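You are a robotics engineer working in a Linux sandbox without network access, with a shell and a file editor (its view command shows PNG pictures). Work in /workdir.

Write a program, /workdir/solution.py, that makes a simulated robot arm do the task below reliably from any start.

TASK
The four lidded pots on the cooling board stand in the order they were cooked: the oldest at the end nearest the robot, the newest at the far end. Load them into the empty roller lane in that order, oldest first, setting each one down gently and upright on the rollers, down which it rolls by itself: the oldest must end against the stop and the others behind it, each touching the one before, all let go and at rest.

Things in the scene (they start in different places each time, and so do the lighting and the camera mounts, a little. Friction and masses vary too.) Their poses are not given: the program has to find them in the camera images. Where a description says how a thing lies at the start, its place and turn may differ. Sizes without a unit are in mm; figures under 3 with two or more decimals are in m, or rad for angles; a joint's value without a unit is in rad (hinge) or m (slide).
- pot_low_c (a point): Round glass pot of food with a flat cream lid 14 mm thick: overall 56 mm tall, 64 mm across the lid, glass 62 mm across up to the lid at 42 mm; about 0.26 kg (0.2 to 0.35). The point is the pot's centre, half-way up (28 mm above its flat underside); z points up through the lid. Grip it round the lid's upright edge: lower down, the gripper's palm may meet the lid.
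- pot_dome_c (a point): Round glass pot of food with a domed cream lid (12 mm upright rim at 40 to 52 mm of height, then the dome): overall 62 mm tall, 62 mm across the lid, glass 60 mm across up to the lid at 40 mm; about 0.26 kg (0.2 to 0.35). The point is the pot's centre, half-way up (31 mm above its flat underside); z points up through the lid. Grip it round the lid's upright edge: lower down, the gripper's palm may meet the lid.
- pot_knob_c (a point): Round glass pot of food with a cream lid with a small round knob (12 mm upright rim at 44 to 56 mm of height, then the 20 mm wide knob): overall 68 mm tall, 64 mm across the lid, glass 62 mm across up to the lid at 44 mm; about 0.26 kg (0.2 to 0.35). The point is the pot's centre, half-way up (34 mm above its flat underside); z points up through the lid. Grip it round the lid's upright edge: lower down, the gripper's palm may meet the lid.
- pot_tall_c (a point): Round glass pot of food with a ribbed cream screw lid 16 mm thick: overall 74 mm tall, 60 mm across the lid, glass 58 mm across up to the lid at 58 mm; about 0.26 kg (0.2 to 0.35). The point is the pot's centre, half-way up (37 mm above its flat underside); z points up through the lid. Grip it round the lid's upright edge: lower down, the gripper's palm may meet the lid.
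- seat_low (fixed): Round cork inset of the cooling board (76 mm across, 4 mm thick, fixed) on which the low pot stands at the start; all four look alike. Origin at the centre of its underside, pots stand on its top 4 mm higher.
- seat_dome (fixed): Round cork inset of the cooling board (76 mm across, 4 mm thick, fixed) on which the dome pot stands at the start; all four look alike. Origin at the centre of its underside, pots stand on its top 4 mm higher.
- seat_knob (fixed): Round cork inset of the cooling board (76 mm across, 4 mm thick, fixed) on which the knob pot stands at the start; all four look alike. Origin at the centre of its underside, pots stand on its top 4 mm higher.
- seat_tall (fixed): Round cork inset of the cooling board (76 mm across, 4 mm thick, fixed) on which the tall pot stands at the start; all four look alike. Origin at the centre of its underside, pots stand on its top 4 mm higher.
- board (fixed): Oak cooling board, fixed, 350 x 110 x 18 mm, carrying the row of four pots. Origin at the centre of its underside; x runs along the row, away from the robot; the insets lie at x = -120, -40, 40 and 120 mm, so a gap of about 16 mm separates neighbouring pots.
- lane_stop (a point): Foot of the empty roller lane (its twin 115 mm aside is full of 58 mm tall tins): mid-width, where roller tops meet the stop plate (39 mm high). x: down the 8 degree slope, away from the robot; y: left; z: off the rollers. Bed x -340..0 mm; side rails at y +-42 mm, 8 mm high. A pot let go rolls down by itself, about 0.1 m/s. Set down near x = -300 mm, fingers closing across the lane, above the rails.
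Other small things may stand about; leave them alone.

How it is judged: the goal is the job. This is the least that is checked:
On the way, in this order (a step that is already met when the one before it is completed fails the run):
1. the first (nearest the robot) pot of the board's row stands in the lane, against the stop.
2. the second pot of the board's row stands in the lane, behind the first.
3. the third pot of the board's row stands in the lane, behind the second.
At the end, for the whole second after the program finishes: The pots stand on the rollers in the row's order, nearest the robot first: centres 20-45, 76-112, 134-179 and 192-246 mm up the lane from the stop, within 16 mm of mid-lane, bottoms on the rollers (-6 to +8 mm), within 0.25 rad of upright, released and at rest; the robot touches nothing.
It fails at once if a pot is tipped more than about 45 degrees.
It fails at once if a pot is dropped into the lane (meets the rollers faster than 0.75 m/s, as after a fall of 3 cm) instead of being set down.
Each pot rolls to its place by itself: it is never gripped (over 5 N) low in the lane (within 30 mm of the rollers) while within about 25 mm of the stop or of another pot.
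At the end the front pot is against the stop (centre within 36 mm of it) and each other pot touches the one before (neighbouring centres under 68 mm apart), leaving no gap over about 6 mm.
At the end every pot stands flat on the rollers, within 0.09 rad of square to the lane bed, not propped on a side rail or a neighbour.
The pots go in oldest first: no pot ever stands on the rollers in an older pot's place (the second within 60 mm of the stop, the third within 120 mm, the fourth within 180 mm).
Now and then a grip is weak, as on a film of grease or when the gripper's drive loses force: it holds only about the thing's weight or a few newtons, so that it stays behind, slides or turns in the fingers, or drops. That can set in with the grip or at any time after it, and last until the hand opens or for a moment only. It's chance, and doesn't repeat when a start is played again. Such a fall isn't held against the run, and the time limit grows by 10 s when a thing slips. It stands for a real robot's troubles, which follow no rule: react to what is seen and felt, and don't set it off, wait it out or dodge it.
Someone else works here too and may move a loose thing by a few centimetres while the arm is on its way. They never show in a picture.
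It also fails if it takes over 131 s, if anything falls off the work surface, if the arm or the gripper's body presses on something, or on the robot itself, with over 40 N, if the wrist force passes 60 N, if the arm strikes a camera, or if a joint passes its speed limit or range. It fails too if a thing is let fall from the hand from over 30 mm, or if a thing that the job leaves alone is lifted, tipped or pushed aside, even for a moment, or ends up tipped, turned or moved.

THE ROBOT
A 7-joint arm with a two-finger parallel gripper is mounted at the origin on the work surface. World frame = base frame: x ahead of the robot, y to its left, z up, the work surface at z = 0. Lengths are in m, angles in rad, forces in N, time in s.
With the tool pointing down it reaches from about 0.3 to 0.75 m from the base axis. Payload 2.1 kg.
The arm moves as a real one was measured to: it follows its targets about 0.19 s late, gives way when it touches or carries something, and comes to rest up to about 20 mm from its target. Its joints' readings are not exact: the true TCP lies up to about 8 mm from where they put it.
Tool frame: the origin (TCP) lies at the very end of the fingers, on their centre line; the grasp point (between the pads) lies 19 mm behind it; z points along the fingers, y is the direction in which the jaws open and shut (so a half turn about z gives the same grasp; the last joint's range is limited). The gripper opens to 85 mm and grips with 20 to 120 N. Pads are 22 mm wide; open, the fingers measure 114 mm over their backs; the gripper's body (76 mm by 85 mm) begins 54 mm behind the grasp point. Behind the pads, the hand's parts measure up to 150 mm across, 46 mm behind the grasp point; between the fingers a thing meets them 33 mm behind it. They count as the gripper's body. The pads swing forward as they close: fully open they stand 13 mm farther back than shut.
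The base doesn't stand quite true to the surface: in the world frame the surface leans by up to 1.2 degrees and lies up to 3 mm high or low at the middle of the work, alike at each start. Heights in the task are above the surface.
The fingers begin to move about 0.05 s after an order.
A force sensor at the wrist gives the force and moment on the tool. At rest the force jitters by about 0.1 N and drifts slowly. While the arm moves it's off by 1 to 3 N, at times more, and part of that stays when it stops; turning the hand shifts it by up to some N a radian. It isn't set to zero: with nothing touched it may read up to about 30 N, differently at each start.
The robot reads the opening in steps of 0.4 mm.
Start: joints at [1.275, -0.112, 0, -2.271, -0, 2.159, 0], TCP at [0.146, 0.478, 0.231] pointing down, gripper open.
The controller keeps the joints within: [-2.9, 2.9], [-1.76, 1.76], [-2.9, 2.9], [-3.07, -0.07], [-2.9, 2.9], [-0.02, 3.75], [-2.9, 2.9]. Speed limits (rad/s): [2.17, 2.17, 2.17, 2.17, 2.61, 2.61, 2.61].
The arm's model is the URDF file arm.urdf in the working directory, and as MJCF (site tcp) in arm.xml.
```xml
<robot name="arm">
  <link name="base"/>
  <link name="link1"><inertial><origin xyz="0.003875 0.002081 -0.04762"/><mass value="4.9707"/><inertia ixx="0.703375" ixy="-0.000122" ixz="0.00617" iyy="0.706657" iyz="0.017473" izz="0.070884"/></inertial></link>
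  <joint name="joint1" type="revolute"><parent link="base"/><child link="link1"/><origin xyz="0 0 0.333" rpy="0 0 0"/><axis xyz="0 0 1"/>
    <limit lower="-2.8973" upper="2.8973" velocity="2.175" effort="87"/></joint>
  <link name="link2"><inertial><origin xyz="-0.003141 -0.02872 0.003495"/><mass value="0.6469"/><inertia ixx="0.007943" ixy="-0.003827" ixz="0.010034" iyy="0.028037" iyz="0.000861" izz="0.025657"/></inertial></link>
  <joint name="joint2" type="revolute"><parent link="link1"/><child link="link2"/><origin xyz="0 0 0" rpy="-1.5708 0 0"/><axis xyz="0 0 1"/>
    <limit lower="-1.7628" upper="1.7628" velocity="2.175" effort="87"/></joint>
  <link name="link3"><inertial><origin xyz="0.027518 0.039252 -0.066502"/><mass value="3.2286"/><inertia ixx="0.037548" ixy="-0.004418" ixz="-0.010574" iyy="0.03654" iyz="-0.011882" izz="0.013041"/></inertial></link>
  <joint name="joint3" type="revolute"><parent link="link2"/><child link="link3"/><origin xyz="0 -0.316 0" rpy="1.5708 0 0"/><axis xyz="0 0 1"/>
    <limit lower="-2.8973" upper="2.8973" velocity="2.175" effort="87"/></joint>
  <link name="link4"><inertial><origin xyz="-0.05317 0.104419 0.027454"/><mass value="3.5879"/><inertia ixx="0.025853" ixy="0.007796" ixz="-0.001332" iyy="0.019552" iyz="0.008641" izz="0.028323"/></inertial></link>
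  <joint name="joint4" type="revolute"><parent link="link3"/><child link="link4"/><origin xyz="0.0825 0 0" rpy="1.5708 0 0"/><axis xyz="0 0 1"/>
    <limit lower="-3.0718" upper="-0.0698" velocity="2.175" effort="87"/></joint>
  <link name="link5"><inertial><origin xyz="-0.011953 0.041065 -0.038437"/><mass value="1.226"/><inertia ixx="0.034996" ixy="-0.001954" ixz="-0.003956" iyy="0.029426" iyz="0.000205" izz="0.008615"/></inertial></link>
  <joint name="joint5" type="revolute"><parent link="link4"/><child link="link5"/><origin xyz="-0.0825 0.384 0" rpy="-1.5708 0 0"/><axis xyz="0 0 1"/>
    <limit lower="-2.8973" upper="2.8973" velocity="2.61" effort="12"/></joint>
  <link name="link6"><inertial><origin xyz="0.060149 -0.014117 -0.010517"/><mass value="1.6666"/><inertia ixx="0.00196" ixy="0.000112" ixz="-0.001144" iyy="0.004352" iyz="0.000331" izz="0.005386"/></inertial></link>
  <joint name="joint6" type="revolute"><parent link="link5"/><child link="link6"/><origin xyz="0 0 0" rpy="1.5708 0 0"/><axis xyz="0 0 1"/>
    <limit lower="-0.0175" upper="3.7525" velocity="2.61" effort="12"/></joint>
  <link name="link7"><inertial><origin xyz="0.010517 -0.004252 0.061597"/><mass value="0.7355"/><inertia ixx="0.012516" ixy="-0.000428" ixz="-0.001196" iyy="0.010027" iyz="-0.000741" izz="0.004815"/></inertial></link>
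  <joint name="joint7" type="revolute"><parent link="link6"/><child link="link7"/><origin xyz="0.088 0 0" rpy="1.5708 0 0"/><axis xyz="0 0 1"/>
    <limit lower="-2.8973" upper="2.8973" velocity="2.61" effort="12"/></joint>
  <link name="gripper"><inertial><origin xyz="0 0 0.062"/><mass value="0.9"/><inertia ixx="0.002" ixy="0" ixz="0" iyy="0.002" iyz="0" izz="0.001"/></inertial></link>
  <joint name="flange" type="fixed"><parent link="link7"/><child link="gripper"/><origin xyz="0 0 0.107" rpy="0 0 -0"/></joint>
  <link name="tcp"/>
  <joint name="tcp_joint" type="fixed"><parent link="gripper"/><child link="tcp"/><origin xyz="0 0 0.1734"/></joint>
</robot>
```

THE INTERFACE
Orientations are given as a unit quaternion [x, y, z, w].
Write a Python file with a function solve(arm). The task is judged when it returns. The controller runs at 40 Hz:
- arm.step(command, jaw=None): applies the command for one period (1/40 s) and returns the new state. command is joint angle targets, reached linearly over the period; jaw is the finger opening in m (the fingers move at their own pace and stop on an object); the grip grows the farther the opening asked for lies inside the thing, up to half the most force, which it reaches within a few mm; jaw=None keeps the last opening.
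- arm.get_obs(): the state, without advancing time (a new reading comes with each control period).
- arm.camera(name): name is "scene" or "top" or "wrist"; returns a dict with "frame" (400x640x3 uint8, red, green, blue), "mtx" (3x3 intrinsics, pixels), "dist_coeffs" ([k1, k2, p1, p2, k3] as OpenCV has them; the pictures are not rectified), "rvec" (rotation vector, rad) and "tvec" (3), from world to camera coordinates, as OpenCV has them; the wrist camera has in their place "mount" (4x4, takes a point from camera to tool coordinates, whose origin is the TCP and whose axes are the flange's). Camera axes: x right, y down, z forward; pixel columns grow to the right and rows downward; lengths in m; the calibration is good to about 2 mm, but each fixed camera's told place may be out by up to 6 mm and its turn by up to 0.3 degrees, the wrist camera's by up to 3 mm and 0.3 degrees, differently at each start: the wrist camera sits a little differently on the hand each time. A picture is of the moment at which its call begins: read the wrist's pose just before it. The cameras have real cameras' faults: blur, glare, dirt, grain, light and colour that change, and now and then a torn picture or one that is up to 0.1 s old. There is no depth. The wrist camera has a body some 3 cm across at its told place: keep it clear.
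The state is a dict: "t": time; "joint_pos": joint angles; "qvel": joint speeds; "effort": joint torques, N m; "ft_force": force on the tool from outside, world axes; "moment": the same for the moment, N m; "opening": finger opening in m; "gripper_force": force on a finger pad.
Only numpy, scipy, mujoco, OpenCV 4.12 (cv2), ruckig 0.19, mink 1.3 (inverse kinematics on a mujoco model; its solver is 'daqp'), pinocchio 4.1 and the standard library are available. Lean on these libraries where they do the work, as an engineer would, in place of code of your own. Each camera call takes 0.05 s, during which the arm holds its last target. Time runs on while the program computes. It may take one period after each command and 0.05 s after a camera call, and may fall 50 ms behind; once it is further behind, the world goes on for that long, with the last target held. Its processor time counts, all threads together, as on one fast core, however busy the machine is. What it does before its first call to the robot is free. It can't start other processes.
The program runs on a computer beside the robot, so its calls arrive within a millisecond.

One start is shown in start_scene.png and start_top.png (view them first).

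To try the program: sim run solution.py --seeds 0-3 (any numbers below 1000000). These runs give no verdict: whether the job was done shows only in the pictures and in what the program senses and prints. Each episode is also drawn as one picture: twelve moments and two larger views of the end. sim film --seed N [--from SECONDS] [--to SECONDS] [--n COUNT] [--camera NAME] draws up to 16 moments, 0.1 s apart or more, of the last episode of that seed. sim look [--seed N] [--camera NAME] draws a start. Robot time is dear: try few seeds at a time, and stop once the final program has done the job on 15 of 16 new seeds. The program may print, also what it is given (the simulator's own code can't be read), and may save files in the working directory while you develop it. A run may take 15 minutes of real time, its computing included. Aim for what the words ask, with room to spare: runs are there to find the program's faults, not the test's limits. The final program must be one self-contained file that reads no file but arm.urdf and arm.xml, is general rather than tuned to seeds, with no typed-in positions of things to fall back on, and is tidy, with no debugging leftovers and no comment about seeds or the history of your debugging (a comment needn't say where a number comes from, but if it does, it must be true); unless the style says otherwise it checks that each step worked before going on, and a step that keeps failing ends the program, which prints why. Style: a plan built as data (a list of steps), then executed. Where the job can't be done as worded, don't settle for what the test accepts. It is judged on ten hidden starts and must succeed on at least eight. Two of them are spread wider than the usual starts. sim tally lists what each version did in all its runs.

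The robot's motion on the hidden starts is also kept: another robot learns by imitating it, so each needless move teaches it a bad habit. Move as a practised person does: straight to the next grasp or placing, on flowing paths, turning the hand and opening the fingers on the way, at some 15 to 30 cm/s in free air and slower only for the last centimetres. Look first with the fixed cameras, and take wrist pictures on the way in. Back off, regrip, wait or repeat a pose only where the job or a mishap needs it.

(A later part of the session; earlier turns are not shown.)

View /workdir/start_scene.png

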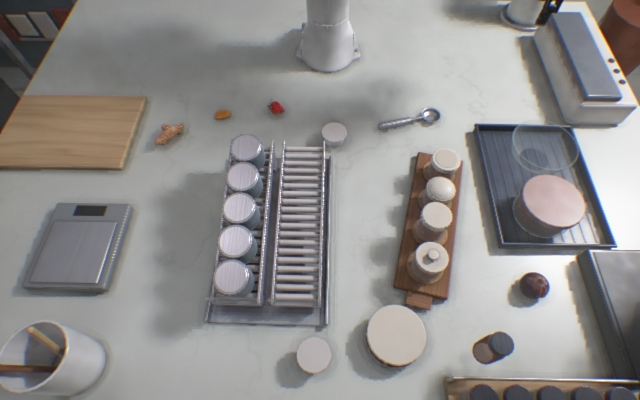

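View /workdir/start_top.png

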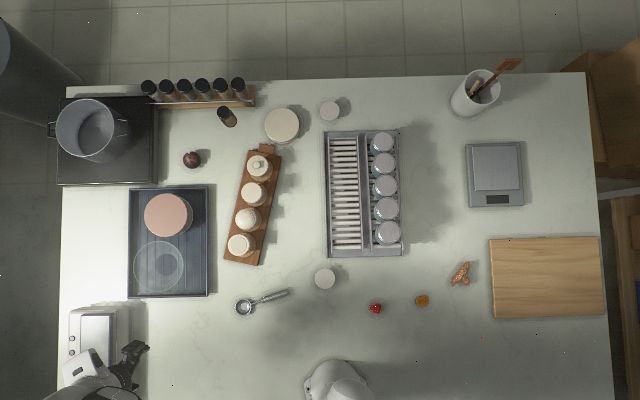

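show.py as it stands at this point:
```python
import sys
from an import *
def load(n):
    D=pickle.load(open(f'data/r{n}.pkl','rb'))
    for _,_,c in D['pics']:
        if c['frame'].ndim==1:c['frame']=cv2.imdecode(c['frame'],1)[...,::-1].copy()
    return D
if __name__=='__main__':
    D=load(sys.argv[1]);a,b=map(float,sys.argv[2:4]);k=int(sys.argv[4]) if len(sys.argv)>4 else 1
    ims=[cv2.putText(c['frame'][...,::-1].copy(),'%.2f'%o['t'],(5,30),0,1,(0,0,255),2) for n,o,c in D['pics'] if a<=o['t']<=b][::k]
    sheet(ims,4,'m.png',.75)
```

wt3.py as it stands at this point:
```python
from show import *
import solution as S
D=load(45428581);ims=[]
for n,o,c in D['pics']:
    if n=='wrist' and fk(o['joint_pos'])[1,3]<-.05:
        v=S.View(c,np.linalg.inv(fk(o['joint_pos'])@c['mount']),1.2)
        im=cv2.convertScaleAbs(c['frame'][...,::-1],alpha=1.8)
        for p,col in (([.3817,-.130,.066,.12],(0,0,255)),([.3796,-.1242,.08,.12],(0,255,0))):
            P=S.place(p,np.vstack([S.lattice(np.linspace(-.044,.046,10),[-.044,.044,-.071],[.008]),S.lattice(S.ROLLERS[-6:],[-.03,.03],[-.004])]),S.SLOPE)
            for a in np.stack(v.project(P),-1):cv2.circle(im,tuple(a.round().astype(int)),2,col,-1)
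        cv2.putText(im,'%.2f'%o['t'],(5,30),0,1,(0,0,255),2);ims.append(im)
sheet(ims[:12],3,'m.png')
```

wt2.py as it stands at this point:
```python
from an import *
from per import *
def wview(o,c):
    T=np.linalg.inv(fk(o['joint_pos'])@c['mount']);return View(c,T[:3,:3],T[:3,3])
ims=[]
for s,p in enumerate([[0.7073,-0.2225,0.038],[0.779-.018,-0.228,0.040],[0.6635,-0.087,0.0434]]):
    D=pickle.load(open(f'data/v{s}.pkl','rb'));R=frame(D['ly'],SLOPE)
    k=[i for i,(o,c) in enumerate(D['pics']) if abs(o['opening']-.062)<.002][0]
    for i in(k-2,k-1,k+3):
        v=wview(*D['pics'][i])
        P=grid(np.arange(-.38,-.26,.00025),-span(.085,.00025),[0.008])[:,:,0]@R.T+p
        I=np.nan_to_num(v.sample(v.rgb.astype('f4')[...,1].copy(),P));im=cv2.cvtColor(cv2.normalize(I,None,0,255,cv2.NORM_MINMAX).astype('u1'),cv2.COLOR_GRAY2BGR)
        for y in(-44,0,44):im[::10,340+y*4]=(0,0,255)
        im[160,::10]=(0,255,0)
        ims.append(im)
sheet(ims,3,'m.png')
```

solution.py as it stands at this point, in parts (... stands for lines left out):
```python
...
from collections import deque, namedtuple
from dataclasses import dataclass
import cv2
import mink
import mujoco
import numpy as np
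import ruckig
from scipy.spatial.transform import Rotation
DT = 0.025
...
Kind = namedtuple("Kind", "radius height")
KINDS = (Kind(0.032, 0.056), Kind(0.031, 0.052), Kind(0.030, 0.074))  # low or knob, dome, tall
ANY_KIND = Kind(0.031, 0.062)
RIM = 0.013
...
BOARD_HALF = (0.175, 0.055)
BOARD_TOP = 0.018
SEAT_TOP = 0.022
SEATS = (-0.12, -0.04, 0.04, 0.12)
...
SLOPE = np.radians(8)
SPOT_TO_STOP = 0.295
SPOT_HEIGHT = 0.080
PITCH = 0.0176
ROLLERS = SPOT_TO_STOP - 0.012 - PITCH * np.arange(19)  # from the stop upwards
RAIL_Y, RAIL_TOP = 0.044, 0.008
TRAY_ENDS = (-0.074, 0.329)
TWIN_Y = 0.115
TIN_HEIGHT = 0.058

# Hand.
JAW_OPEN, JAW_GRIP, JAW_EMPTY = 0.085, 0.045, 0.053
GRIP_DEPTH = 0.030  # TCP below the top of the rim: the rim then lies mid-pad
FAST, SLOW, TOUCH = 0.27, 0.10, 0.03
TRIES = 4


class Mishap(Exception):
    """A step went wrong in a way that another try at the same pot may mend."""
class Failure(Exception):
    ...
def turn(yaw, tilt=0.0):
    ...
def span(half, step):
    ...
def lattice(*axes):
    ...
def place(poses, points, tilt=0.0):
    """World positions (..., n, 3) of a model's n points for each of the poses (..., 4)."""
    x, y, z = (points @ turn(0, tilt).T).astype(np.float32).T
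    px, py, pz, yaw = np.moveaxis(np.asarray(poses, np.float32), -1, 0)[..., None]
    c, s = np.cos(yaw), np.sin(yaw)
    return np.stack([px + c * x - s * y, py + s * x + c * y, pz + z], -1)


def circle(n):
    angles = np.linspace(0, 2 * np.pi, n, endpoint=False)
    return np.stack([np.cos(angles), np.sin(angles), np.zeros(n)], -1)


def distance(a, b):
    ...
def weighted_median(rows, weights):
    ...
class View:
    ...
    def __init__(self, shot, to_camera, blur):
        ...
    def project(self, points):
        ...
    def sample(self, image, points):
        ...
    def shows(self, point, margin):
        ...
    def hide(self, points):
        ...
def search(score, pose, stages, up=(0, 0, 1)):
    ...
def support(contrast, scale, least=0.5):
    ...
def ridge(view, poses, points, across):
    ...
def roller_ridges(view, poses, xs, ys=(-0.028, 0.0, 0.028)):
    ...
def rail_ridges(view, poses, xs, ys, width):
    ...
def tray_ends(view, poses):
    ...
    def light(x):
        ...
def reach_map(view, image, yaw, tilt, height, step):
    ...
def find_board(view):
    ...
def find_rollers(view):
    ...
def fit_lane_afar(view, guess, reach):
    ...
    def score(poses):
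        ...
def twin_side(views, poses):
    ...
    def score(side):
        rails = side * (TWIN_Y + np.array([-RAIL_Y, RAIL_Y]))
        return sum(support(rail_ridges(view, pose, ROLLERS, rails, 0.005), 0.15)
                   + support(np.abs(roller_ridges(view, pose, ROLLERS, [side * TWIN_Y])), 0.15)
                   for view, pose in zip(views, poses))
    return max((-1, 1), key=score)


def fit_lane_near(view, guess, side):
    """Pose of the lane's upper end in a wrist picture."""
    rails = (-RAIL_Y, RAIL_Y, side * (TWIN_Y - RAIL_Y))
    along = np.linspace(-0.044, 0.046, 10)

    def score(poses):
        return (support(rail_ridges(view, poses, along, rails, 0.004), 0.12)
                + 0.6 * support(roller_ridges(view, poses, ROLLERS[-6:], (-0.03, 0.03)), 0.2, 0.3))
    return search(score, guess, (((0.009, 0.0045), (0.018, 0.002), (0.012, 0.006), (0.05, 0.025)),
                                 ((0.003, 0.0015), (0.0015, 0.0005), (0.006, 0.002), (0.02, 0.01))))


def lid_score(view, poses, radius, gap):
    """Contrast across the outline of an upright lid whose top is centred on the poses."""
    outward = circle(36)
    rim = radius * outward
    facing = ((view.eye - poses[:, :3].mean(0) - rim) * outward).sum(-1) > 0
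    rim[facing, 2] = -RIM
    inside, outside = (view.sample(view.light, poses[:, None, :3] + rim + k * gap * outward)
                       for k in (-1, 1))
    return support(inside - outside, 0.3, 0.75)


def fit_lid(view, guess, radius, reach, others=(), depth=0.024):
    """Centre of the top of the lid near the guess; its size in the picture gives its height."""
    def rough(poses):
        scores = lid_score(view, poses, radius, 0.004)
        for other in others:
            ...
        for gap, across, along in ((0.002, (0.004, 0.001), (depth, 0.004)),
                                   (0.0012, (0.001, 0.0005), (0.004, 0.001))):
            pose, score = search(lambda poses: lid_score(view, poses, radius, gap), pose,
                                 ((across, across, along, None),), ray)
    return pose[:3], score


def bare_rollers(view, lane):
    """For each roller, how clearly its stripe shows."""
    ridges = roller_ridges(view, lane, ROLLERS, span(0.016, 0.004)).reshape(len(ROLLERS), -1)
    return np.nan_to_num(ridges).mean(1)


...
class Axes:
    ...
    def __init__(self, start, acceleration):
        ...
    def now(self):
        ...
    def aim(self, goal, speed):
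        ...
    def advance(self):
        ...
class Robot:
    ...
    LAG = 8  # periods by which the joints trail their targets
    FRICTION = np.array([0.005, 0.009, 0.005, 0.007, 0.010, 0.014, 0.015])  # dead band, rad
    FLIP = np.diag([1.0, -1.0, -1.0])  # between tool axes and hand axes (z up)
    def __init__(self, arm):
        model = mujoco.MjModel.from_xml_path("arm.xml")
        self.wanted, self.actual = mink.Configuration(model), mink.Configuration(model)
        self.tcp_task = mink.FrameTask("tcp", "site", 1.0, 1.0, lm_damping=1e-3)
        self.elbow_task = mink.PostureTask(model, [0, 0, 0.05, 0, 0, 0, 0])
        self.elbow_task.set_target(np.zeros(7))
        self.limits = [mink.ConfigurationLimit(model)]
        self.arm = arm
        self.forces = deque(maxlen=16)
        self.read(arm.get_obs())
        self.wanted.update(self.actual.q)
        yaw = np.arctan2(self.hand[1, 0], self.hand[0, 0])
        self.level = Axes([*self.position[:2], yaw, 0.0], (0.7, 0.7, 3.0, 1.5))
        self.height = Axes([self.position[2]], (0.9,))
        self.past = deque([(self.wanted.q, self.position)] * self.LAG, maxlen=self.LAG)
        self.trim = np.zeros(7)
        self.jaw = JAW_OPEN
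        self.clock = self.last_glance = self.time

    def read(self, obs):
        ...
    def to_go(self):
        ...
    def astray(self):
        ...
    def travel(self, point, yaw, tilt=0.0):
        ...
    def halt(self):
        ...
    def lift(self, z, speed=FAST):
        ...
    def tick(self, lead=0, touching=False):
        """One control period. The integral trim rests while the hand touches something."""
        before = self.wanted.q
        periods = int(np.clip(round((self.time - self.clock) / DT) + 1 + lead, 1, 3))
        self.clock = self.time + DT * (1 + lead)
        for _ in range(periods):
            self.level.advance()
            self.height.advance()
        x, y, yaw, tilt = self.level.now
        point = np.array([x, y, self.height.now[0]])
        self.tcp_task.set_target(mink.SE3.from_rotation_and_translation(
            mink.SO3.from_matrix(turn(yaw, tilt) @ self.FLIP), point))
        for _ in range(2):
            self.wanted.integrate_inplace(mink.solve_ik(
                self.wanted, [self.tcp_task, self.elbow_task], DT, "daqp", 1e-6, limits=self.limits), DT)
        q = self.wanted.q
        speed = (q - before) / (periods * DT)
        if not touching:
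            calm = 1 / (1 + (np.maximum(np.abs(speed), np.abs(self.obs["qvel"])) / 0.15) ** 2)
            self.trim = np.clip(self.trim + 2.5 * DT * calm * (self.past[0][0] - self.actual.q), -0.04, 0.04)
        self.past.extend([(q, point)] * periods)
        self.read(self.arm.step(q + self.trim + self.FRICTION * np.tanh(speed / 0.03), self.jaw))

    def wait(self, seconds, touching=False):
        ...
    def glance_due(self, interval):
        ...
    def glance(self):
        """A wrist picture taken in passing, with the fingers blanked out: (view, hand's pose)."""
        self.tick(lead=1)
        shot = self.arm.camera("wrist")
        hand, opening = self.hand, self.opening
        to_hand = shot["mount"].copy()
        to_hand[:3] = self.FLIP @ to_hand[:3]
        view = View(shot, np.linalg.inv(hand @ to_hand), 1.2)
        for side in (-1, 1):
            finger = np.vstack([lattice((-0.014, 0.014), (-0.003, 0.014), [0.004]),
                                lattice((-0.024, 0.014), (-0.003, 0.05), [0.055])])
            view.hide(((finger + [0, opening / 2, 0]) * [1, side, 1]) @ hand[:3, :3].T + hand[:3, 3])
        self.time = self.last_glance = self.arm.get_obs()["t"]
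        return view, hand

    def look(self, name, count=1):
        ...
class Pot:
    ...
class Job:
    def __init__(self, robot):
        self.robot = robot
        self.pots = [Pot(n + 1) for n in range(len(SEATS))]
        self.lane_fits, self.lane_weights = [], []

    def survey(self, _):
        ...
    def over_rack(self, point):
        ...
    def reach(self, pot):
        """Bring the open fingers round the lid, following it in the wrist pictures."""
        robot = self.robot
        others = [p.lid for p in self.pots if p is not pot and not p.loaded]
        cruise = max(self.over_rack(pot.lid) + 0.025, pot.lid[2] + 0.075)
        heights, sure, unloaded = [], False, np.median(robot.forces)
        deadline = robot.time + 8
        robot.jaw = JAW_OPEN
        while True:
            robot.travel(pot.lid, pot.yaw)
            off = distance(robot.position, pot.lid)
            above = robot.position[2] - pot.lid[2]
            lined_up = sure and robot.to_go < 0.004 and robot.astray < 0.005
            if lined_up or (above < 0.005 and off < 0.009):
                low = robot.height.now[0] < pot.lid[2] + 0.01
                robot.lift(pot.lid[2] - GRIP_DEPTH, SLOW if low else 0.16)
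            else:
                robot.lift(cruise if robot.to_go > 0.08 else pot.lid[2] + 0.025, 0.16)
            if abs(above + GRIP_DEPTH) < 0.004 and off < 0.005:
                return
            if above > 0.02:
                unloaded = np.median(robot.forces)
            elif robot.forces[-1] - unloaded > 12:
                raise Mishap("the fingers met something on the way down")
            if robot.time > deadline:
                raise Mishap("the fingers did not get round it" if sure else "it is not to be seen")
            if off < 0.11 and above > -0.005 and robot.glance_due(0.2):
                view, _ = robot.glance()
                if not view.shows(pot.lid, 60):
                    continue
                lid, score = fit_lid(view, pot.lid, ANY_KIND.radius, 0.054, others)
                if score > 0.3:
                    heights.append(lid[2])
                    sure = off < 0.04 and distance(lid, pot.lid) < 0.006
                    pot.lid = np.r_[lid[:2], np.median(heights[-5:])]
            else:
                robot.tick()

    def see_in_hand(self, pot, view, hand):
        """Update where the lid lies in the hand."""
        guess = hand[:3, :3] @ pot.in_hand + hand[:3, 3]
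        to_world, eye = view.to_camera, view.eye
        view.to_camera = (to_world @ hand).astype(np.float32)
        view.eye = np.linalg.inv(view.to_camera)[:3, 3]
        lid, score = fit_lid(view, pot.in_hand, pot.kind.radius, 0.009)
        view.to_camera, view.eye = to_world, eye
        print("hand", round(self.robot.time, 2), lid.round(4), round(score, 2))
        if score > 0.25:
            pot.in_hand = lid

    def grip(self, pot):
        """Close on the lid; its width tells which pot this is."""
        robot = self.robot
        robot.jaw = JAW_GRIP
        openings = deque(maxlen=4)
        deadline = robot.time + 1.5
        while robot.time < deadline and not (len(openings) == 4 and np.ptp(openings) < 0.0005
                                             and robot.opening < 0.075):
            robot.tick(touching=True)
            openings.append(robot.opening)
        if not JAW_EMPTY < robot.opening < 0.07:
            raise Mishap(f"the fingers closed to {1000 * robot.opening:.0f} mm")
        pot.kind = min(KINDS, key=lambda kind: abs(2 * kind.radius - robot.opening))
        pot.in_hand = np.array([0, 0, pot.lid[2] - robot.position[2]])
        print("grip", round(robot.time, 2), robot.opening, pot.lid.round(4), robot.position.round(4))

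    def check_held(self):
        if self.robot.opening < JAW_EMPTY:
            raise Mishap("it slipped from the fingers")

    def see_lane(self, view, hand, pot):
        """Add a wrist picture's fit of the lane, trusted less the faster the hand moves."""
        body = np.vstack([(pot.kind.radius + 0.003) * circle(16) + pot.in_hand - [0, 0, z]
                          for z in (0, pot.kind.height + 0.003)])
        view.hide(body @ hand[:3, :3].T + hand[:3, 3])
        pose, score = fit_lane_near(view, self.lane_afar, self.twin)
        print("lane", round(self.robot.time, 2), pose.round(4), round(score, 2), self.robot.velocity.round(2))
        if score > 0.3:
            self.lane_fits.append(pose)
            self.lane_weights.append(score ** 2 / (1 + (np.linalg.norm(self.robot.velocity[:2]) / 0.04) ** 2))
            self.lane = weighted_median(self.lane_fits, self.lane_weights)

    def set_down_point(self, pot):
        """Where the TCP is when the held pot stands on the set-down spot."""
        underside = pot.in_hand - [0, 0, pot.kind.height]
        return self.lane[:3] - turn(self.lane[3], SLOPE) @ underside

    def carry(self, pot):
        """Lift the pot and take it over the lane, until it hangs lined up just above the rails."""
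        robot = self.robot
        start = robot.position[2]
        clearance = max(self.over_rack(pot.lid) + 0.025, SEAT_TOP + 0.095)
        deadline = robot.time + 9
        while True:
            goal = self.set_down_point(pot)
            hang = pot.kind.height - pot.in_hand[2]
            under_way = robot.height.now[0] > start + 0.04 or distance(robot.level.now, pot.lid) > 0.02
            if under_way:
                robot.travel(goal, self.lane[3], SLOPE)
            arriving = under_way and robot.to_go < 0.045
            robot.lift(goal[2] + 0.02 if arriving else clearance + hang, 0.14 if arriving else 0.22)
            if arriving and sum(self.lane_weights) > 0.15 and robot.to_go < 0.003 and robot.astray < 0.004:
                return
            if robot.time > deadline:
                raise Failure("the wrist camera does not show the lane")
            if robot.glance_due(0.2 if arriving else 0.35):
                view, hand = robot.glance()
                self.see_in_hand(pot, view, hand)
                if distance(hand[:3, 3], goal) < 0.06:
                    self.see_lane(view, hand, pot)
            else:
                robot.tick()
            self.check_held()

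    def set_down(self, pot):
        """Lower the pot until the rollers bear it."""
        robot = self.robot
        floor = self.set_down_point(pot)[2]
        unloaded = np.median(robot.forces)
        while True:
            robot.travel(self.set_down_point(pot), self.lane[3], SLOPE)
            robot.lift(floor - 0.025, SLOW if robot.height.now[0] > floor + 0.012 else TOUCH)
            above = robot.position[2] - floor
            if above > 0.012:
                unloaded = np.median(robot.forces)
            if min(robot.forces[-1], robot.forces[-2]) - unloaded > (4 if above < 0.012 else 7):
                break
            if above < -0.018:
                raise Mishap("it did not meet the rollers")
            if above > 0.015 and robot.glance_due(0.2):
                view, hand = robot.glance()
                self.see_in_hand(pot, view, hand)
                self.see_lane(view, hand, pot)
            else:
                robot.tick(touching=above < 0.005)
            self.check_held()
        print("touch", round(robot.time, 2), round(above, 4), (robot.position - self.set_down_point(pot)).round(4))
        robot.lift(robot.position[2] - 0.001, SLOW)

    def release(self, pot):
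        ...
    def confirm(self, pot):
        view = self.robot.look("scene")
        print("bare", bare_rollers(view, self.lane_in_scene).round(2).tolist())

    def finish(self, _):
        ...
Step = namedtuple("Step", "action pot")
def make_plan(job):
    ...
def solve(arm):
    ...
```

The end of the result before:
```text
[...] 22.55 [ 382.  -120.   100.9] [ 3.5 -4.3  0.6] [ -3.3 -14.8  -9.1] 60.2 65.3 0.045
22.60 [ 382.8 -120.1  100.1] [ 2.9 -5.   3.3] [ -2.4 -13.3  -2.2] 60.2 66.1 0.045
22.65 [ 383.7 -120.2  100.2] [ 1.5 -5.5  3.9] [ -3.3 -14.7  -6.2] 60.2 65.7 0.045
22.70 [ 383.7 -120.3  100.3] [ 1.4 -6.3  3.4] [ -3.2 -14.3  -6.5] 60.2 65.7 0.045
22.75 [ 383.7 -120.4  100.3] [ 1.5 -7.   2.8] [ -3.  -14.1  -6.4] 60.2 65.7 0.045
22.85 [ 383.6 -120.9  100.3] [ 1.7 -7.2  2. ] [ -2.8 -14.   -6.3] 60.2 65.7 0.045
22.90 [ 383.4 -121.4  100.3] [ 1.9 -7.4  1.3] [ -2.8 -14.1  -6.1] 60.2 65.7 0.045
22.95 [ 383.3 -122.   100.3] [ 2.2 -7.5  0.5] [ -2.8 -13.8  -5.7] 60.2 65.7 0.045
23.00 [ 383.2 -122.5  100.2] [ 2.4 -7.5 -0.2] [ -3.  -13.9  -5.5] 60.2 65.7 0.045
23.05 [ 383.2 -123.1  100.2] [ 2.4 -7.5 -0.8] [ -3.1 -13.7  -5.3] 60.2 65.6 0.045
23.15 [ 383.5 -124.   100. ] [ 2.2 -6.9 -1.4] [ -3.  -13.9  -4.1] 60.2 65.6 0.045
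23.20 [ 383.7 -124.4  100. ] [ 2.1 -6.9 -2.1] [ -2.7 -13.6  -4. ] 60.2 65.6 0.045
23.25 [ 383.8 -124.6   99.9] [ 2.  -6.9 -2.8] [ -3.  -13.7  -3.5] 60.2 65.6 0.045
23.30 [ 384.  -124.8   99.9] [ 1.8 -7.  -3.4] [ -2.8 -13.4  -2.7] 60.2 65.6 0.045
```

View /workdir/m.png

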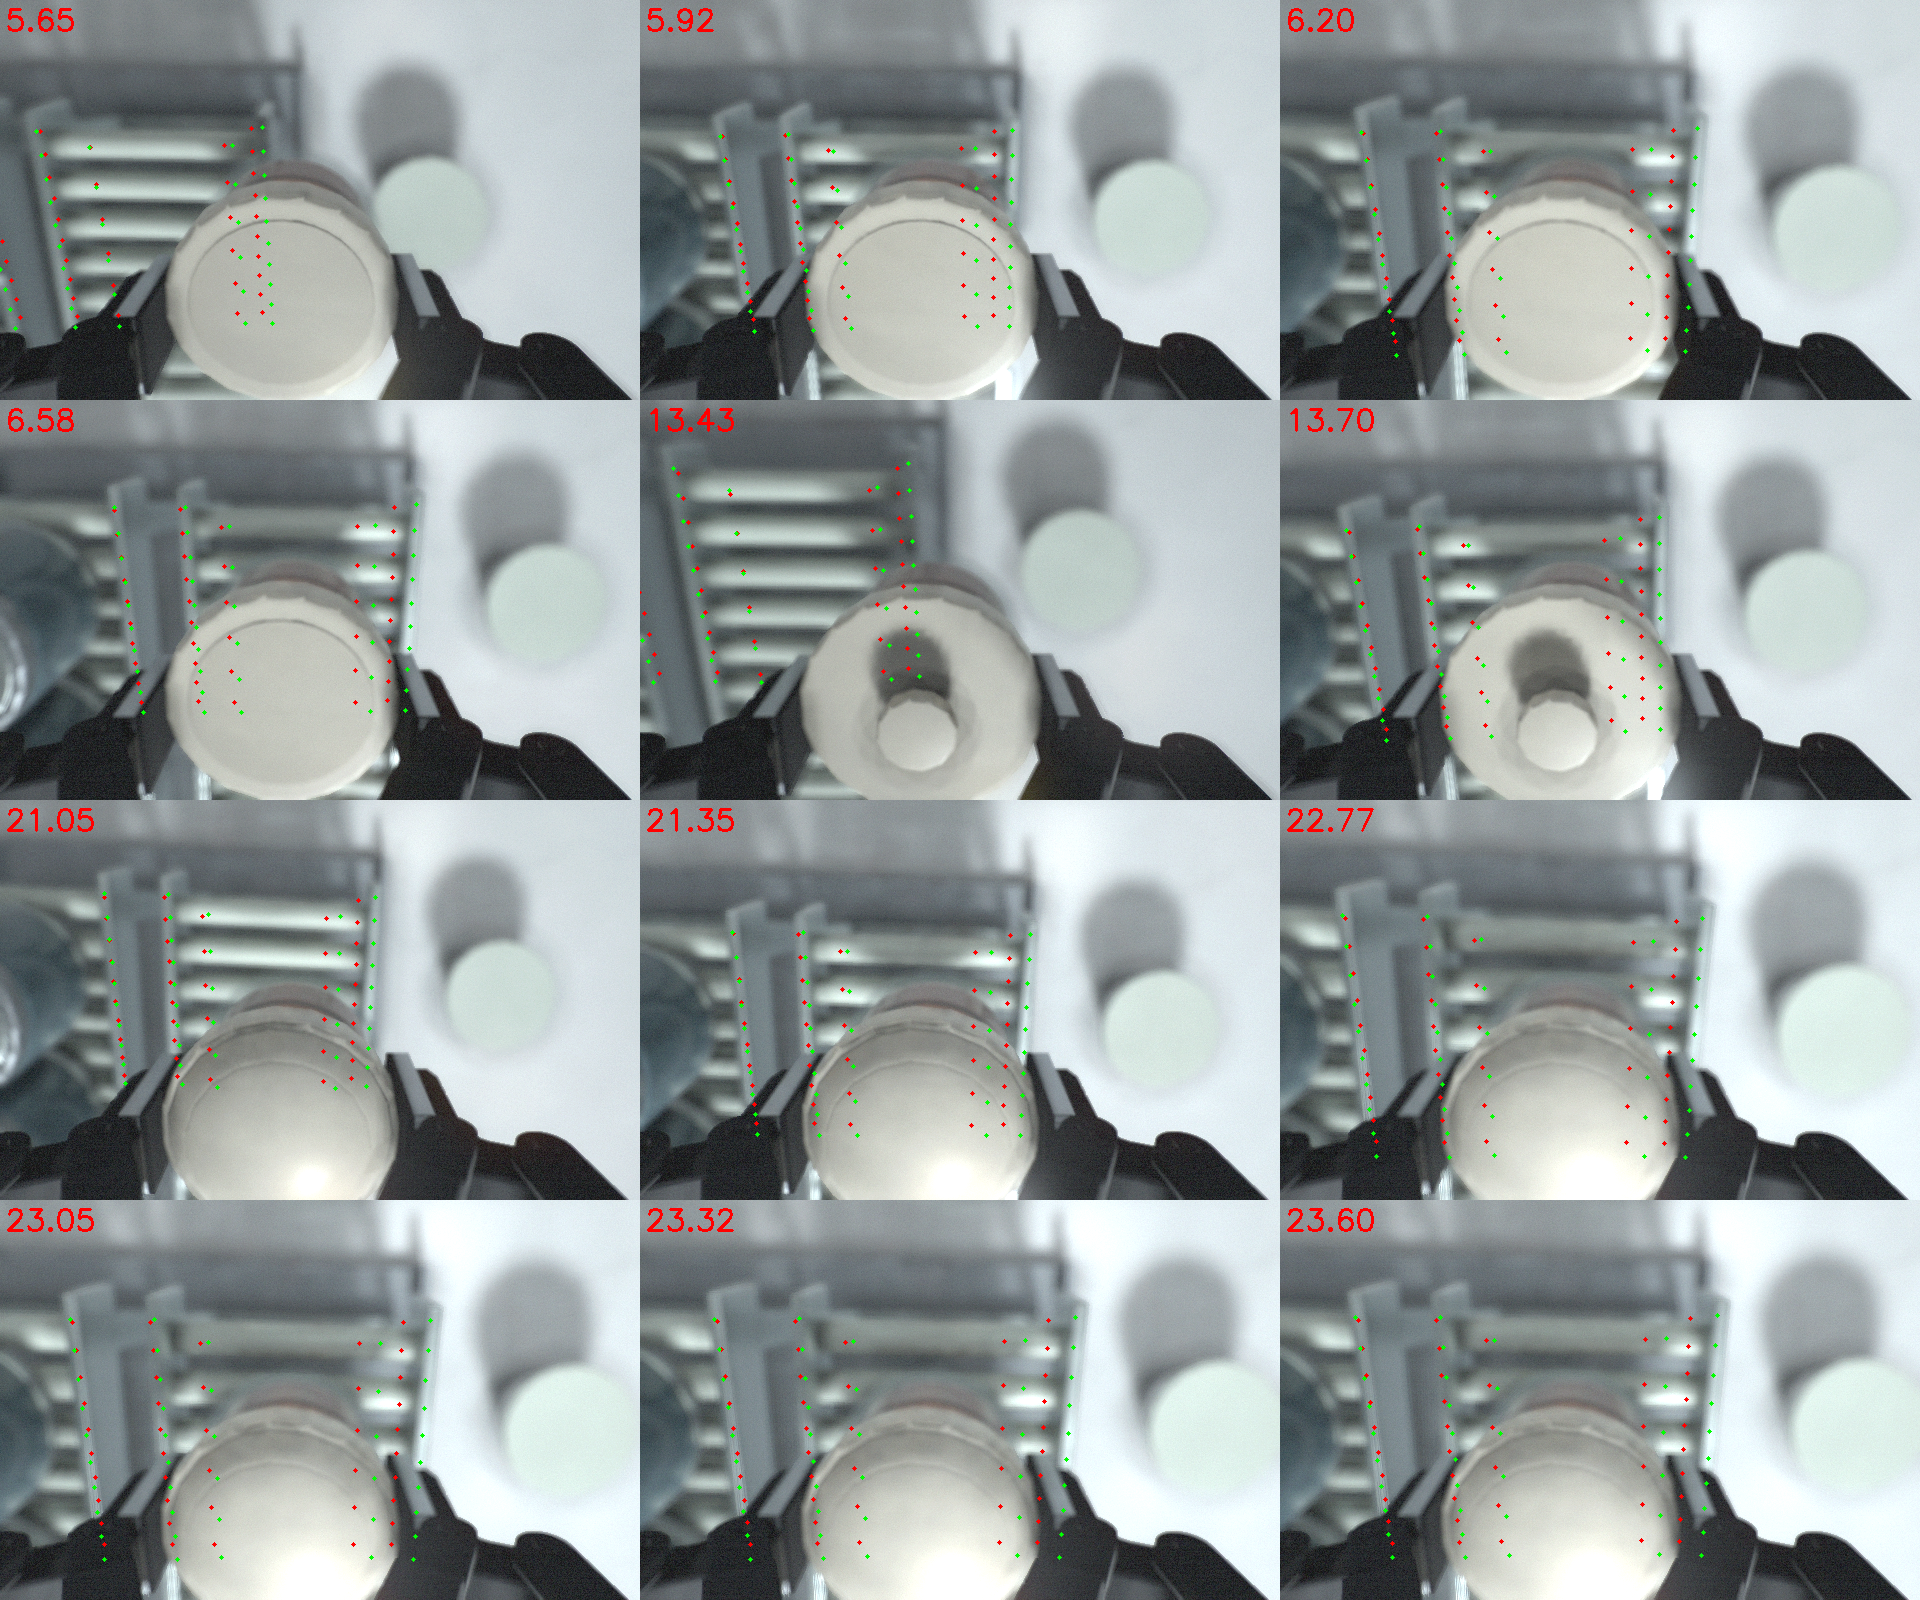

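```bash
cd /workdir; python - <<'E'
s=open('solution.py').read()
def rep(a,b,new):
    global s
    i=s.index(a);j=s.index(b,i);s=s[:i]+new+s[j:]
rep('def fit_lane_near','def lid_score','''def fit_lane_near(view, guess, side):
    """Pose of the lane's upper end in a wrist picture, from its rails and its rollers' ends."""
    along, rollers = np.linspace(-0.044, 0.036, 7), ROLLERS[-5:]

    def inner_wall(poses, y, xs, lighter):
        """Support for the side wall at y being darker than the points (across, up) from it."""
        bright, wall = (view.sample(view.light, place(poses, lattice(xs, [np.sign(y) * across], [up]), SLOPE))
                        for across, up in (lighter, (0.041, 0.0)))
        return support(bright - wall, 0.2, 0.4)

    def score(poses):
        total = support(roller_ridges(view, poses, rollers, (-0.03, 0.03)), 0.2, 0.4)
        for y in (-RAIL_Y, RAIL_Y, side * (TWIN_Y - RAIL_Y)):
            total += 0.4 * np.maximum(support(rail_ridges(view, poses, along, [y], 0.004), 0.12, 0.4), 0)
        for y in (-RAIL_Y, RAIL_Y):
            total += 0.3 * inner_wall(poses, y, along, (RAIL_Y, RAIL_TOP))
            total += 0.3 * inner_wall(poses, y, rollers, (0.036, -0.003))
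        return total / 3.4 - 0.1 * ((poses[:, 2] - guess[2]) / 0.012) ** 2
    return search(score, guess, (((0.009, 0.0045), (0.02, 0.002), (0.005, 0.005), (0.05, 0.025)),
                                 ((0.003, 0.0015), (0.0015, 0.0005), (0.006, 0.002), (0.02, 0.01))))


''')
rep('def bare_rollers','def bare_rollers','''def fit_held_lid(view, hand, guess, radius):
    """Where a gripped lid lies in hand axes, from its two sides against the dark pads."""
    outward = circle(72)
    outward = outward[np.abs(outward[:, 1]) > 0.9]

    def score(poses):
        inside, outside = (view.sample(view.light, (poses[:, None, :3] + (radius + gap) * outward)
                                       @ hand[:3, :3].T + hand[:3, 3]) for gap in (-0.001, 0.001))
        return support(inside - outside, 1.0)
    pose, score = search(score, np.array([guess[0], 0, guess[2] - 0.01, 0]),
                         ((None, (0.006, 0.0005), (0.022, 0.001), None),))
    return pose[:3], score


''')
open('solution.py','w').write(s)
E
cat > wt3.py <<'E'
from show import *
import solution as S,time
D=load(45428581);ims=[]
for n,o,c in D['pics']:
    if n=='wrist' and o['opening']<.07:
        T=fk(o['joint_pos']);v=S.View(c,np.linalg.inv(T@c['mount']),1.2);H=T@np.diag([1,-1,-1,1]);r=(o['opening']+.0018)/2
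        p,sc=S.fit_held_lid(v,H,[0,0,.025],r);print('%.2f'%o['t'],p,'%.2f'%sc,end=' ')
        if T[1,3]<-.05:
            v.hide(np.vstack([(r+.003)*S.circle(16)+p-[0,0,z] for z in(0,.06)])@H[:3,:3].T+H[:3,3])
            for side in (-1, 1):
                finger = np.vstack([S.lattice((-0.014, 0.014), (-0.003, 0.014), [0.004]),S.lattice((-0.024, 0.014), (-0.003, 0.05), [0.055])])
                v.hide(((finger + [0, o['opening'] / 2, 0]) * [1, side, 1]) @ H[:3, :3].T + H[:3, 3])
            t=time.time();print(*S.fit_lane_near(v,np.array([.38,-.1137,.08,.11]),-1),round(time.time()-t,3),T[:3,3],end='')
        print()
E
python wt3.py
cat > sysid2.py <<'E'
from show import *
L=[load(n)['log'] for n in sys.argv[1:]]+[pickle.load(open(f'data/v{s}.pkl','rb'))['log'] for s in range(3)]
X=[];Y=[]
for log in L:
    t=np.array([l[0]['t'] for l in log]);U=np.array([l[1] for l in log]);Q=np.array([l[0]['joint_pos'] for l in log]);V=np.array([l[0]['qvel'] for l in log]);F=np.array([l[0]['gripper_force'] for l in log])
    tt=np.sort(np.r_[t,t-.025+1e-6]);uu=np.vstack([U[:1],np.repeat(U,2,0)[:-1]])
    Ud=np.stack([np.mean([np.interp(t-.175+e,tt,uu[:,j]) for e in(-.05,-.025,0,.025,.05)],0) for j in range(7)],1)
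    X.append(np.c_[V,np.tanh(V/.02),np.gradient(V,t,axis=0),np.ones(len(t)),F>5,Q[:,1]]);Y.append(Ud-Q)
X=np.vstack(X);Y=np.vstack(Y)
for j in range(7):
    mv=abs(X[:,j])>.02
    for cols in([j,7+j,14+j,21,22,23],[0,1,3,5,6,7+j,14+j,21,22,23]):
        w=np.linalg.lstsq(X[mv][:,cols],Y[mv,j])[0];print(j,w,(Y[mv,j]-X[mv][:,cols]@w).std().round(4),Y[mv,j].std().round(4))
E
python sysid2.py 45428581
```

```text
3.60 [ 0.     -0.0025  0.025 ] 0.54 
4.03 [ 0.     -0.0025  0.025 ] 0.54 
4.47 [ 0.     -0.0025  0.024 ] 0.57 
4.92 [ 0.     -0.0025  0.024 ] 0.57 
5.35 [ 0.     -0.0025  0.024 ] 0.58 
5.65 [ 0.     -0.0025  0.023 ] 0.50 [ 0.3824 -0.1351  0.085   0.14  ] 0.4076728630605754 0.017 [ 0.3715 -0.0675  0.1363]
5.92 [ 0.     -0.0025  0.023 ] 0.50 [ 0.381  -0.1231  0.081   0.135 ] 0.4440836554621004 0.017 [ 0.3746 -0.1104  0.1365]
6.20 [ 0.     -0.0025  0.024 ] 0.56 [ 0.3783 -0.126   0.08    0.04  ] 0.4306113807594075 0.018 [ 0.3791 -0.1222  0.1114]
6.58 [ 0.     -0.0025  0.024 ] 0.59 [ 0.3783 -0.126   0.08    0.04  ] 0.46195248698486996 0.017 [ 0.387  -0.1245  0.1321]
11.38 [ 0.    -0.002  0.03 ] 0.52 
11.82 [ 0.    -0.002  0.029] 0.54 
12.28 [ 0.    -0.002  0.028] 0.60 
12.70 [ 0.     -0.0025  0.028 ] 0.62 
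13.15 [ 0.     -0.0025  0.028 ] 0.60 
13.43 [ 0.     -0.0025  0.028 ] 0.52 [ 0.3815 -0.1271  0.077   0.135 ] 0.5034611422641604 0.017 [ 0.3961 -0.0685  0.1319]
13.70 [ 0.     -0.0025  0.028 ] 0.48 [ 0.3767 -0.1246  0.081   0.145 ] 0.4087052736017439 0.017 [ 0.3808 -0.1121  0.1232]
18.68 [ 0.    -0.002  0.034] 0.50 
19.12 [ 0.    -0.002  0.034] 0.50 
19.57 [ 0.    -0.002  0.033] 0.49 
20.00 [ 0.    -0.002  0.033] 0.49 
20.45 [ 0.    -0.002  0.033] 0.48 
20.75 [ 0.    -0.002  0.033] 0.46 
21.05 [ 0.    -0.002  0.033] 0.44 [ 0.3828 -0.1255  0.082   0.085 ] 0.6126629234918582 0.017 [ 0.3897 -0.1106  0.1538]
21.35 [ 0.    -0.002  0.033] 0.41 [ 0.3825 -0.1229  0.083   0.115 ] 0.42042743096164625 0.017 [ 0.3763 -0.1163  0.1326]
22.77 [ 0.    -0.002  0.033] 0.42 [ 0.3767 -0.1251  0.078   0.09  ] 0.440757320480409 0.017 [ 0.3837 -0.1204  0.1003]
23.05 [ 0.    -0.002  0.033] 0.40 [ 0.3782 -0.1245  0.08    0.065 ] 0.42548269909970904 0.018 [ 0.3832 -0.1231  0.1002]
23.32 [ 0.    -0.002  0.033] 0.41 [ 0.3781 -0.124   0.083   0.04  ] 0.5306806189172408 0.018 [ 0.3841 -0.1249  0.0999]
23.60 [ 0.    -0.002  0.033] 0.41 [ 0.3782 -0.1245  0.083   0.04  ] 0.5324672558728386 0.018 [ 0.3847 -0.1253  0.0997]
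23.88 [ 0.    -0.002  0.033] 0.41 [ 0.3797 -0.1252  0.08    0.04  ] 0.5652216944624396 0.018 [ 0.3855 -0.1256  0.0995]
0 [ 0.0011  0.006   0.0006 -0.0004 -0.0047 -0.01  ] 0.0046 0.0081
0 [-0.0014  0.005  -0.0056 -0.0018  0.0031  0.0064  0.0006 -0.0007 -0.0041 -0.009 ] 0.0045 0.0081
1 [ 0.0722  0.0115  0.0025 -0.0177 -0.0085  0.0135] 0.0079 0.0296
1 [ 0.0075  0.0629  0.0221 -0.0042 -0.0009  0.0107  0.0031 -0.0181 -0.0061  0.0077] 0.0062 0.0296
2 [ 0.0344  0.0031  0.0056  0.0014  0.0069 -0.0062] 0.0049 0.0084
2 [-0.0167  0.0174 -0.0179 -0.0167 -0.0027  0.008   0.0056  0.0029  0.002  -0.0145] 0.0017 0.0084
3 [ 0.0763  0.0067 -0.0021 -0.0026 -0.0019  0.0083] 0.0101 0.0262
3 [ 0.0044  0.0588  0.0252 -0.0078 -0.0087  0.011  -0.0042 -0.0033  0.0012  0.0014] 0.0051 0.0262
4 [-0.0545  0.0134 -0.0001  0.001  -0.0016 -0.0017] 0.0026 0.0102
4 [-0.0138 -0.0151  0.0171  0.0166  0.0095  0.0107  0.0002  0.0009 -0.0019 -0.0017] 0.0026 0.0102
5 [ 0.0163  0.0188 -0.0007 -0.0098 -0.0003 -0.0063] 0.0075 0.0226
5 [-0.0027 -0.0085 -0.0241  0.0094 -0.0047  0.0217 -0.0012 -0.0085 -0.0042  0.0014] 0.0049 0.0226
6 [-0.0011  0.0181 -0.0002  0.0018  0.0036 -0.015 ] 0.0079 0.0184
6 [-0.0189  0.0174 -0.0043 -0.0097  0.0104  0.0176  0.     -0.0014  0.0051 -0.0084] 0.0061 0.0184
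```

```bash
cd /workdir; cat > ed.py <<'E'
s=open('solution.py').read()
def rep(a,b,new):
    global s
    i=s.index(a);j=s.index(b,i);s=s[:i]+new+s[j:]
def sub(a,b):
    global s
    assert s.count(a)==1,(a,s.count(a));s=s.replace(a,b)
def save():open('solution.py','w').write(s);open('dev.py','w').write(s+open('devtail.py').read())
E
python - <<'E'
from ed import *
sub("return total / 3.4 - 0.1 * ((poses[:, 2] - guess[2]) / 0.012) ** 2","return total / 3.4 - 0.1 * (((poses - guess)[:, 2:] / (0.012, 0.08)) ** 2).sum(1)")
sub('''    FLIP = np''','''    LEAD = np.array([0, 0.07, 0, 0.06, -0.04, 0, 0])  # s; evens out the joints' unequal lags
    SAG = np.array([0, 0.014, 0, 0, 0, 0.008, 0])  # rad
    FLIP = np''')
sub("self.trim = np.zeros(7)","self.trim = -self.SAG")
rep("        if not touching:","    def wait",'''        error = self.past[0][0] - self.actual.q
        if not touching:
            calm = 1 / (1 + (np.maximum(np.abs(speed), np.abs(self.obs["qvel"])) / 0.2) ** 2)
            self.trim = np.clip(self.trim + 3.5 * DT * calm * error, -0.04, 0.04)
        self.past.extend([(q, point)] * periods)
        self.push += 0.4 * (0.6 * error + self.LEAD * speed + self.FRICTION * np.tanh(speed / 0.03) - self.push)
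        self.read(self.arm.step(q + self.trim + self.push, self.jaw))

''')
sub("        self.jaw = JAW_OPEN\n        self.clock","        self.push = np.zeros(7)\n        self.jaw = JAW_OPEN\n        self.clock")
rep('        """A wrist picture taken in passing','    def look','''        """A wrist picture taken in passing; the hand's pose stays that of its moment."""
        self.tick(lead=1)
        shot = self.arm.camera("wrist")
        to_hand = shot["mount"].copy()
        to_hand[:3] = self.FLIP @ to_hand[:3]
        self.time = self.last_glance = self.arm.get_obs()["t"]
        return View(shot, np.linalg.inv(self.hand @ to_hand), 1.2)

    def hide_fingers(self, view):
        finger = np.vstack([lattice((-0.014, 0.014), (-0.003, 0.014), [0.004]),
                            lattice((-0.024, 0.014), (-0.003, 0.05), [0.055])]) + [0, self.opening / 2, 0]
        for side in (-1, 1):
            view.hide(transform(self.hand, finger * [1, side, 1]))

''')
sub("def circle(n):",'''def transform(matrix, points):
    return points @ matrix[:3, :3].T + matrix[:3, 3]


def circle(n):''')
sub('''view.sample(view.light, (poses[:, None, :3] + (radius + gap) * outward)
                                       @ hand[:3, :3].T + hand[:3, 3]) for gap in (-0.001, 0.001))''','''view.sample(view.light, transform(hand, poses[:, None, :3] + (radius + gap) * outward))
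                           for gap in (-0.001, 0.001))''')
sub("                view, _ = robot.glance()\n","                view = robot.glance()\n                robot.hide_fingers(view)\n")
sub("            robot.travel(pot.lid, pot.yaw)\n            off = distance(robot.position, pot.lid)\n","            aim = pot.lid - self.skew * turn(pot.yaw)[:, 1]\n            robot.travel(aim, pot.yaw)\n            off = distance(robot.position, aim)\n")
sub("                if score > 0.3:\n                    heights","                print('lid', round(robot.time, 2), lid.round(4), round(score, 2), round(off, 4), round(above, 3))\n                if score > 0.3:\n                    heights")
sub("        self.lane_fits, self.lane_weights = [], []\n","        self.lane_fits, self.lane_weights = [], []\n        self.skew = 0.0  # how far off the jaws' middle the wrist camera sees a gripped lid\n")
rep("    def see_in_hand","    def grip",'''    def see_in_hand(self, pot, view):
        """Update where the lid lies in the hand."""
        lid, score = fit_held_lid(view, self.robot.hand, pot.in_hand, pot.kind.radius)
        print("hand", round(self.robot.time, 2), lid.round(4), round(score, 2), round(self.robot.obs["gripper_force"]), self.robot.opening)
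        if score > 0.2:
            if abs(lid[2] - pot.in_hand[2]) > 0.0025:
                pot.in_hand[2] = lid[2]
            if abs(lid[1] - self.skew) > 0.001:
                self.skew = lid[1]
            pot.in_hand[1] = self.skew

''')
sub("abs(2 * kind.radius - robot.opening)","abs(2 * kind.radius - PAD_GIVE - robot.opening)")
sub("GRIP_DEPTH = ","PAD_GIVE = 0.0018  # by which the opening reads less than a gripped lid's width\nGRIP_DEPTH = ")
sub("np.array([0, 0, pot.lid[2] - robot.position[2]])","np.array([0, self.skew, pot.lid[2] - robot.position[2]])")
rep("    def see_lane","    def set_down_point",'''    def see_lane(self, pot, view):
        """Add a wrist picture's fit of the lane, trusted less the faster the hand moves."""
        robot = self.robot
        robot.hide_fingers(view)
        view.hide(transform(robot.hand, np.vstack([(pot.kind.radius + 0.003) * circle(16) + pot.in_hand - [0, 0, z]
                                                   for z in (0, pot.kind.height + 0.003)])))
        pose, score = fit_lane_near(view, self.lane_afar, self.twin)
        axes = turn(self.lane_afar[3], SLOPE)
        print("lane", round(self.robot.time, 2), ((pose[:3] - self.lane_afar[:3]) @ axes).round(4), round(pose[3] - self.lane_afar[3], 3), round(score, 2), self.robot.velocity.round(2))
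        if score > 0.2:
            self.lane_fits.append((pose[:3] - self.lane_afar[:3]) @ axes[:, 1:])
            self.lane_weights.append(score / (1 + (np.linalg.norm(robot.velocity[:2]) / 0.06) ** 2))
            self.lane = self.lane_afar + np.r_[axes[:, 1:] @ weighted_median(self.lane_fits, self.lane_weights), 0]

''')
sub('''                view, hand = robot.glance()
                self.see_in_hand(pot, view, hand)
                if distance(hand[:3, 3], goal) < 0.06:
                    self.see_lane(view, hand, pot)''','''                view = robot.glance()
                self.see_in_hand(pot, view)
                if distance(robot.position, goal) < 0.05:
                    self.see_lane(pot, view)''')
sub('''                view, hand = robot.glance()
                self.see_in_hand(pot, view, hand)
                self.see_lane(view, hand, pot)''','''                view = robot.glance()
                self.see_in_hand(pot, view)
                self.see_lane(pot, view)''')
sub("(4 if above","(3.5 if above")
sub('''print("bare", bare_rollers(view, self.lane_in_scene).round(2).tolist())''','pass')
save()
E
sim run dev.py --seeds 0-3 > o.txt; awk '/^seed 1:/{p=1} /^seed 2:/{p=0} p' o.txt;  grep -E "^seed|peaks|grip|touch|Stop|data/|Error" o.txt
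```

```text
seed 1: ran (14.74 s, 0.22 s of it while the program computed)
  peaks (forces smoothed over 0.04 s; joint_speed as a share of its limit): {'wrist_N': 38.89, 'joint_speed': 0.32}
  printed:
    lid 1.52 [0.3741 0.2654 0.079 ] 0.25 0.1043 0.083
    lid 1.82 [0.3713 0.2651 0.087 ] 0.7 0.0259 0.067
    lid 2.09 [0.3719 0.2646 0.085 ] 0.75 0.013 0.022
    lid 2.37 [0.3718 0.2646 0.085 ] 0.77 0.0143 0.031
    lid 2.64 [0.3718 0.2646 0.086 ] 0.78 0.0013 0.025
    lid 2.94 [0.3718 0.2646 0.0855] 0.75 0.0009 0.021
    grip 3.57 0.062022999999999995 [0.3718 0.2646 0.0855] [0.377  0.2685 0.0594]
    hand 3.64 [ 0.     -0.0025  0.0221] 0.48 66 0.062022999999999995
    hand 4.09 [ 0.     -0.0025  0.0221] 0.5 66 0.062022999999999995
    hand 4.54 [ 0.     -0.0025  0.0221] 0.51 44 0.062389999999999994
    hand 4.97 [ 0.     -0.0025  0.0221] 0.54 35 0.062757
    hand 5.42 [ 0.     -0.0025  0.0211] 0.5 35 0.062757
    hand 5.69 [ 0.     -0.0025  0.0211] 0.49 35 0.062757
    lane 5.69 [-0.     -0.0115 -0.    ] 0.01 0.53 [ 0.02 -0.24  0.01]
    hand 5.97 [ 0.     -0.0025  0.0211] 0.46 35 0.062757
    lane 5.97 [-0.0005 -0.011   0.004 ] -0.005 0.48 [-0.02 -0.06 -0.1 ]
    hand 6.27 [ 0.     -0.0025  0.0211] 0.43 35 0.062757
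    lane 6.27 [-0.001  -0.01    0.0069] 0.015 0.46 [ 0.06 -0.02  0.05]
    hand 6.54 [ 0.     -0.0025  0.0211] 0.39 35 0.062757
    lane 6.54 [-0.0017 -0.011   0.0018] -0.015 0.43 [-0.01 -0.01 -0.  ]
    hand 6.82 [ 0.     -0.0025  0.0211] 0.39 35 0.062757
    lane 6.82 [-0.0004 -0.0105  0.003 ] 0.0 0.44 [-0.03  0.01 -0.02]
    touch 7.62 -0.0055 [-0.0014  0.0013 -0.0046]
    lid 9.74 [0.4553 0.264  0.088 ] 0.43 0.1097 0.076
    lid 10.02 [0.455  0.2658 0.085 ] 0.75 0.0298 0.065
    lid 10.32 [0.4559 0.2671 0.0815] 0.74 0.015 0.023
    lid 10.62 [0.4538 0.2672 0.084 ] 0.82 0.007 0.026
    lid 10.89 [0.4542 0.2667 0.0835] 0.81 0.0043 0.027
    lid 11.19 [0.4557 0.2672 0.083 ] 0.75 0.0079 0.007
    Stopped: grip 11.8917 the fingers closed to 45 mm
    data/r47322932.pkl
seed 0: ran (35.14 s, 0.29 s of it while the program computed)
  peaks (forces smoothed over 0.04 s; joint_speed as a share of its limit): {'wrist_N': 46.48, 'joint_speed': 0.29}
    grip 3.99 0.058352999999999995 [0.4394 0.2261 0.0955] [0.4435 0.2275 0.0668]
    touch 8.19 -0.0019 [-0.001   0.0033 -0.0011]
    grip 12.52 0.062022999999999995 [0.5152 0.2063 0.0855] [0.5183 0.2072 0.0586]
    touch 16.32 -0.0007 [ 0.0006  0.0014 -0.0014]
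    grip 20.64 0.062022999999999995 [0.5934 0.1881 0.084 ] [0.5958 0.1885 0.0552]
    touch 25.04 -0.0026 [ 0.0005  0.0004 -0.002 ]
    Stopped: grip 32.2167 the fingers closed to 45 mm
    data/r47322931.pkl
seed 1: ran (14.74 s, 0.22 s of it while the program computed)
  peaks (forces smoothed over 0.04 s; joint_speed as a share of its limit): {'wrist_N': 38.89, 'joint_speed': 0.32}
    grip 3.57 0.062022999999999995 [0.3718 0.2646 0.0855] [0.377  0.2685 0.0594]
    touch 7.62 -0.0055 [-0.0014  0.0013 -0.0046]
    Stopped: grip 11.8917 the fingers closed to 45 mm
    data/r47322932.pkl
seed 2: ran (38.05 s, 0.28 s of it while the program computed)
  peaks (forces smoothed over 0.04 s; joint_speed as a share of its limit): {'wrist_N': 11.53, 'joint_speed': 0.33}
    grip 4.12 0.057985999999999996 [0.3748 0.2088 0.094 ] [0.3802 0.2115 0.0705]
    touch 8.82 -0.0155 [ 0.0004  0.0018 -0.0155]
    grip 13.12 0.062022999999999995 [0.4521 0.1944 0.0825] [0.4541 0.1932 0.0567]
    touch 17.12 -0.0056 [ 0.0018  0.0011 -0.0056]
    grip 21.54 0.060188 [0.5305 0.1755 0.0735] [0.533  0.1758 0.0437]
    touch 25.77 -0.0054 [ 0.0004  0.0012 -0.0054]
    grip 30.12 0.062022999999999995 [0.606  0.1596 0.081 ] [0.6116 0.1603 0.054 ]
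    touch 34.07 -0.0045 [ 0.0026  0.0009 -0.0045]
    data/r47322928.pkl
seed 3: ran (31.54 s, 0.27 s of it while the program computed)
  peaks (forces smoothed over 0.04 s; joint_speed as a share of its limit): {'wrist_N': 20.29, 'joint_speed': 0.32}
    grip 3.98 0.059821 [0.4027 0.187  0.077 ] [0.4088 0.1899 0.0512]
    touch 7.42 -0.0028 [-0.0007  0.0016  0.0037]
    grip 11.32 0.058352999999999995 [0.4836 0.1831 0.093 ] [0.4889 0.1847 0.0663]
    touch 14.57 0.0014 [0.0022 0.0011 0.0014]
    grip 17.93 0.062022999999999995 [0.561  0.1786 0.0835] [0.5659 0.1799 0.0567]
    touch 20.85 0.0017 [0.0024 0.004  0.0017]
    grip 24.68 0.062022999999999995 [0.6408 0.1754 0.0825] [0.6445 0.1761 0.0561]
    touch 27.57 0.0049 [0.0029 0.0023 0.0049]
    data/r47325680.pkl
seed 0 drawn, picture: /workdir/pics/film_33_0.png
seed 1 drawn, picture: /workdir/pics/film_33_1.png
seed 2 drawn, picture: /workdir/pics/film_33_2.png
seed 3 drawn, picture: /workdir/pics/film_33_3.png
```

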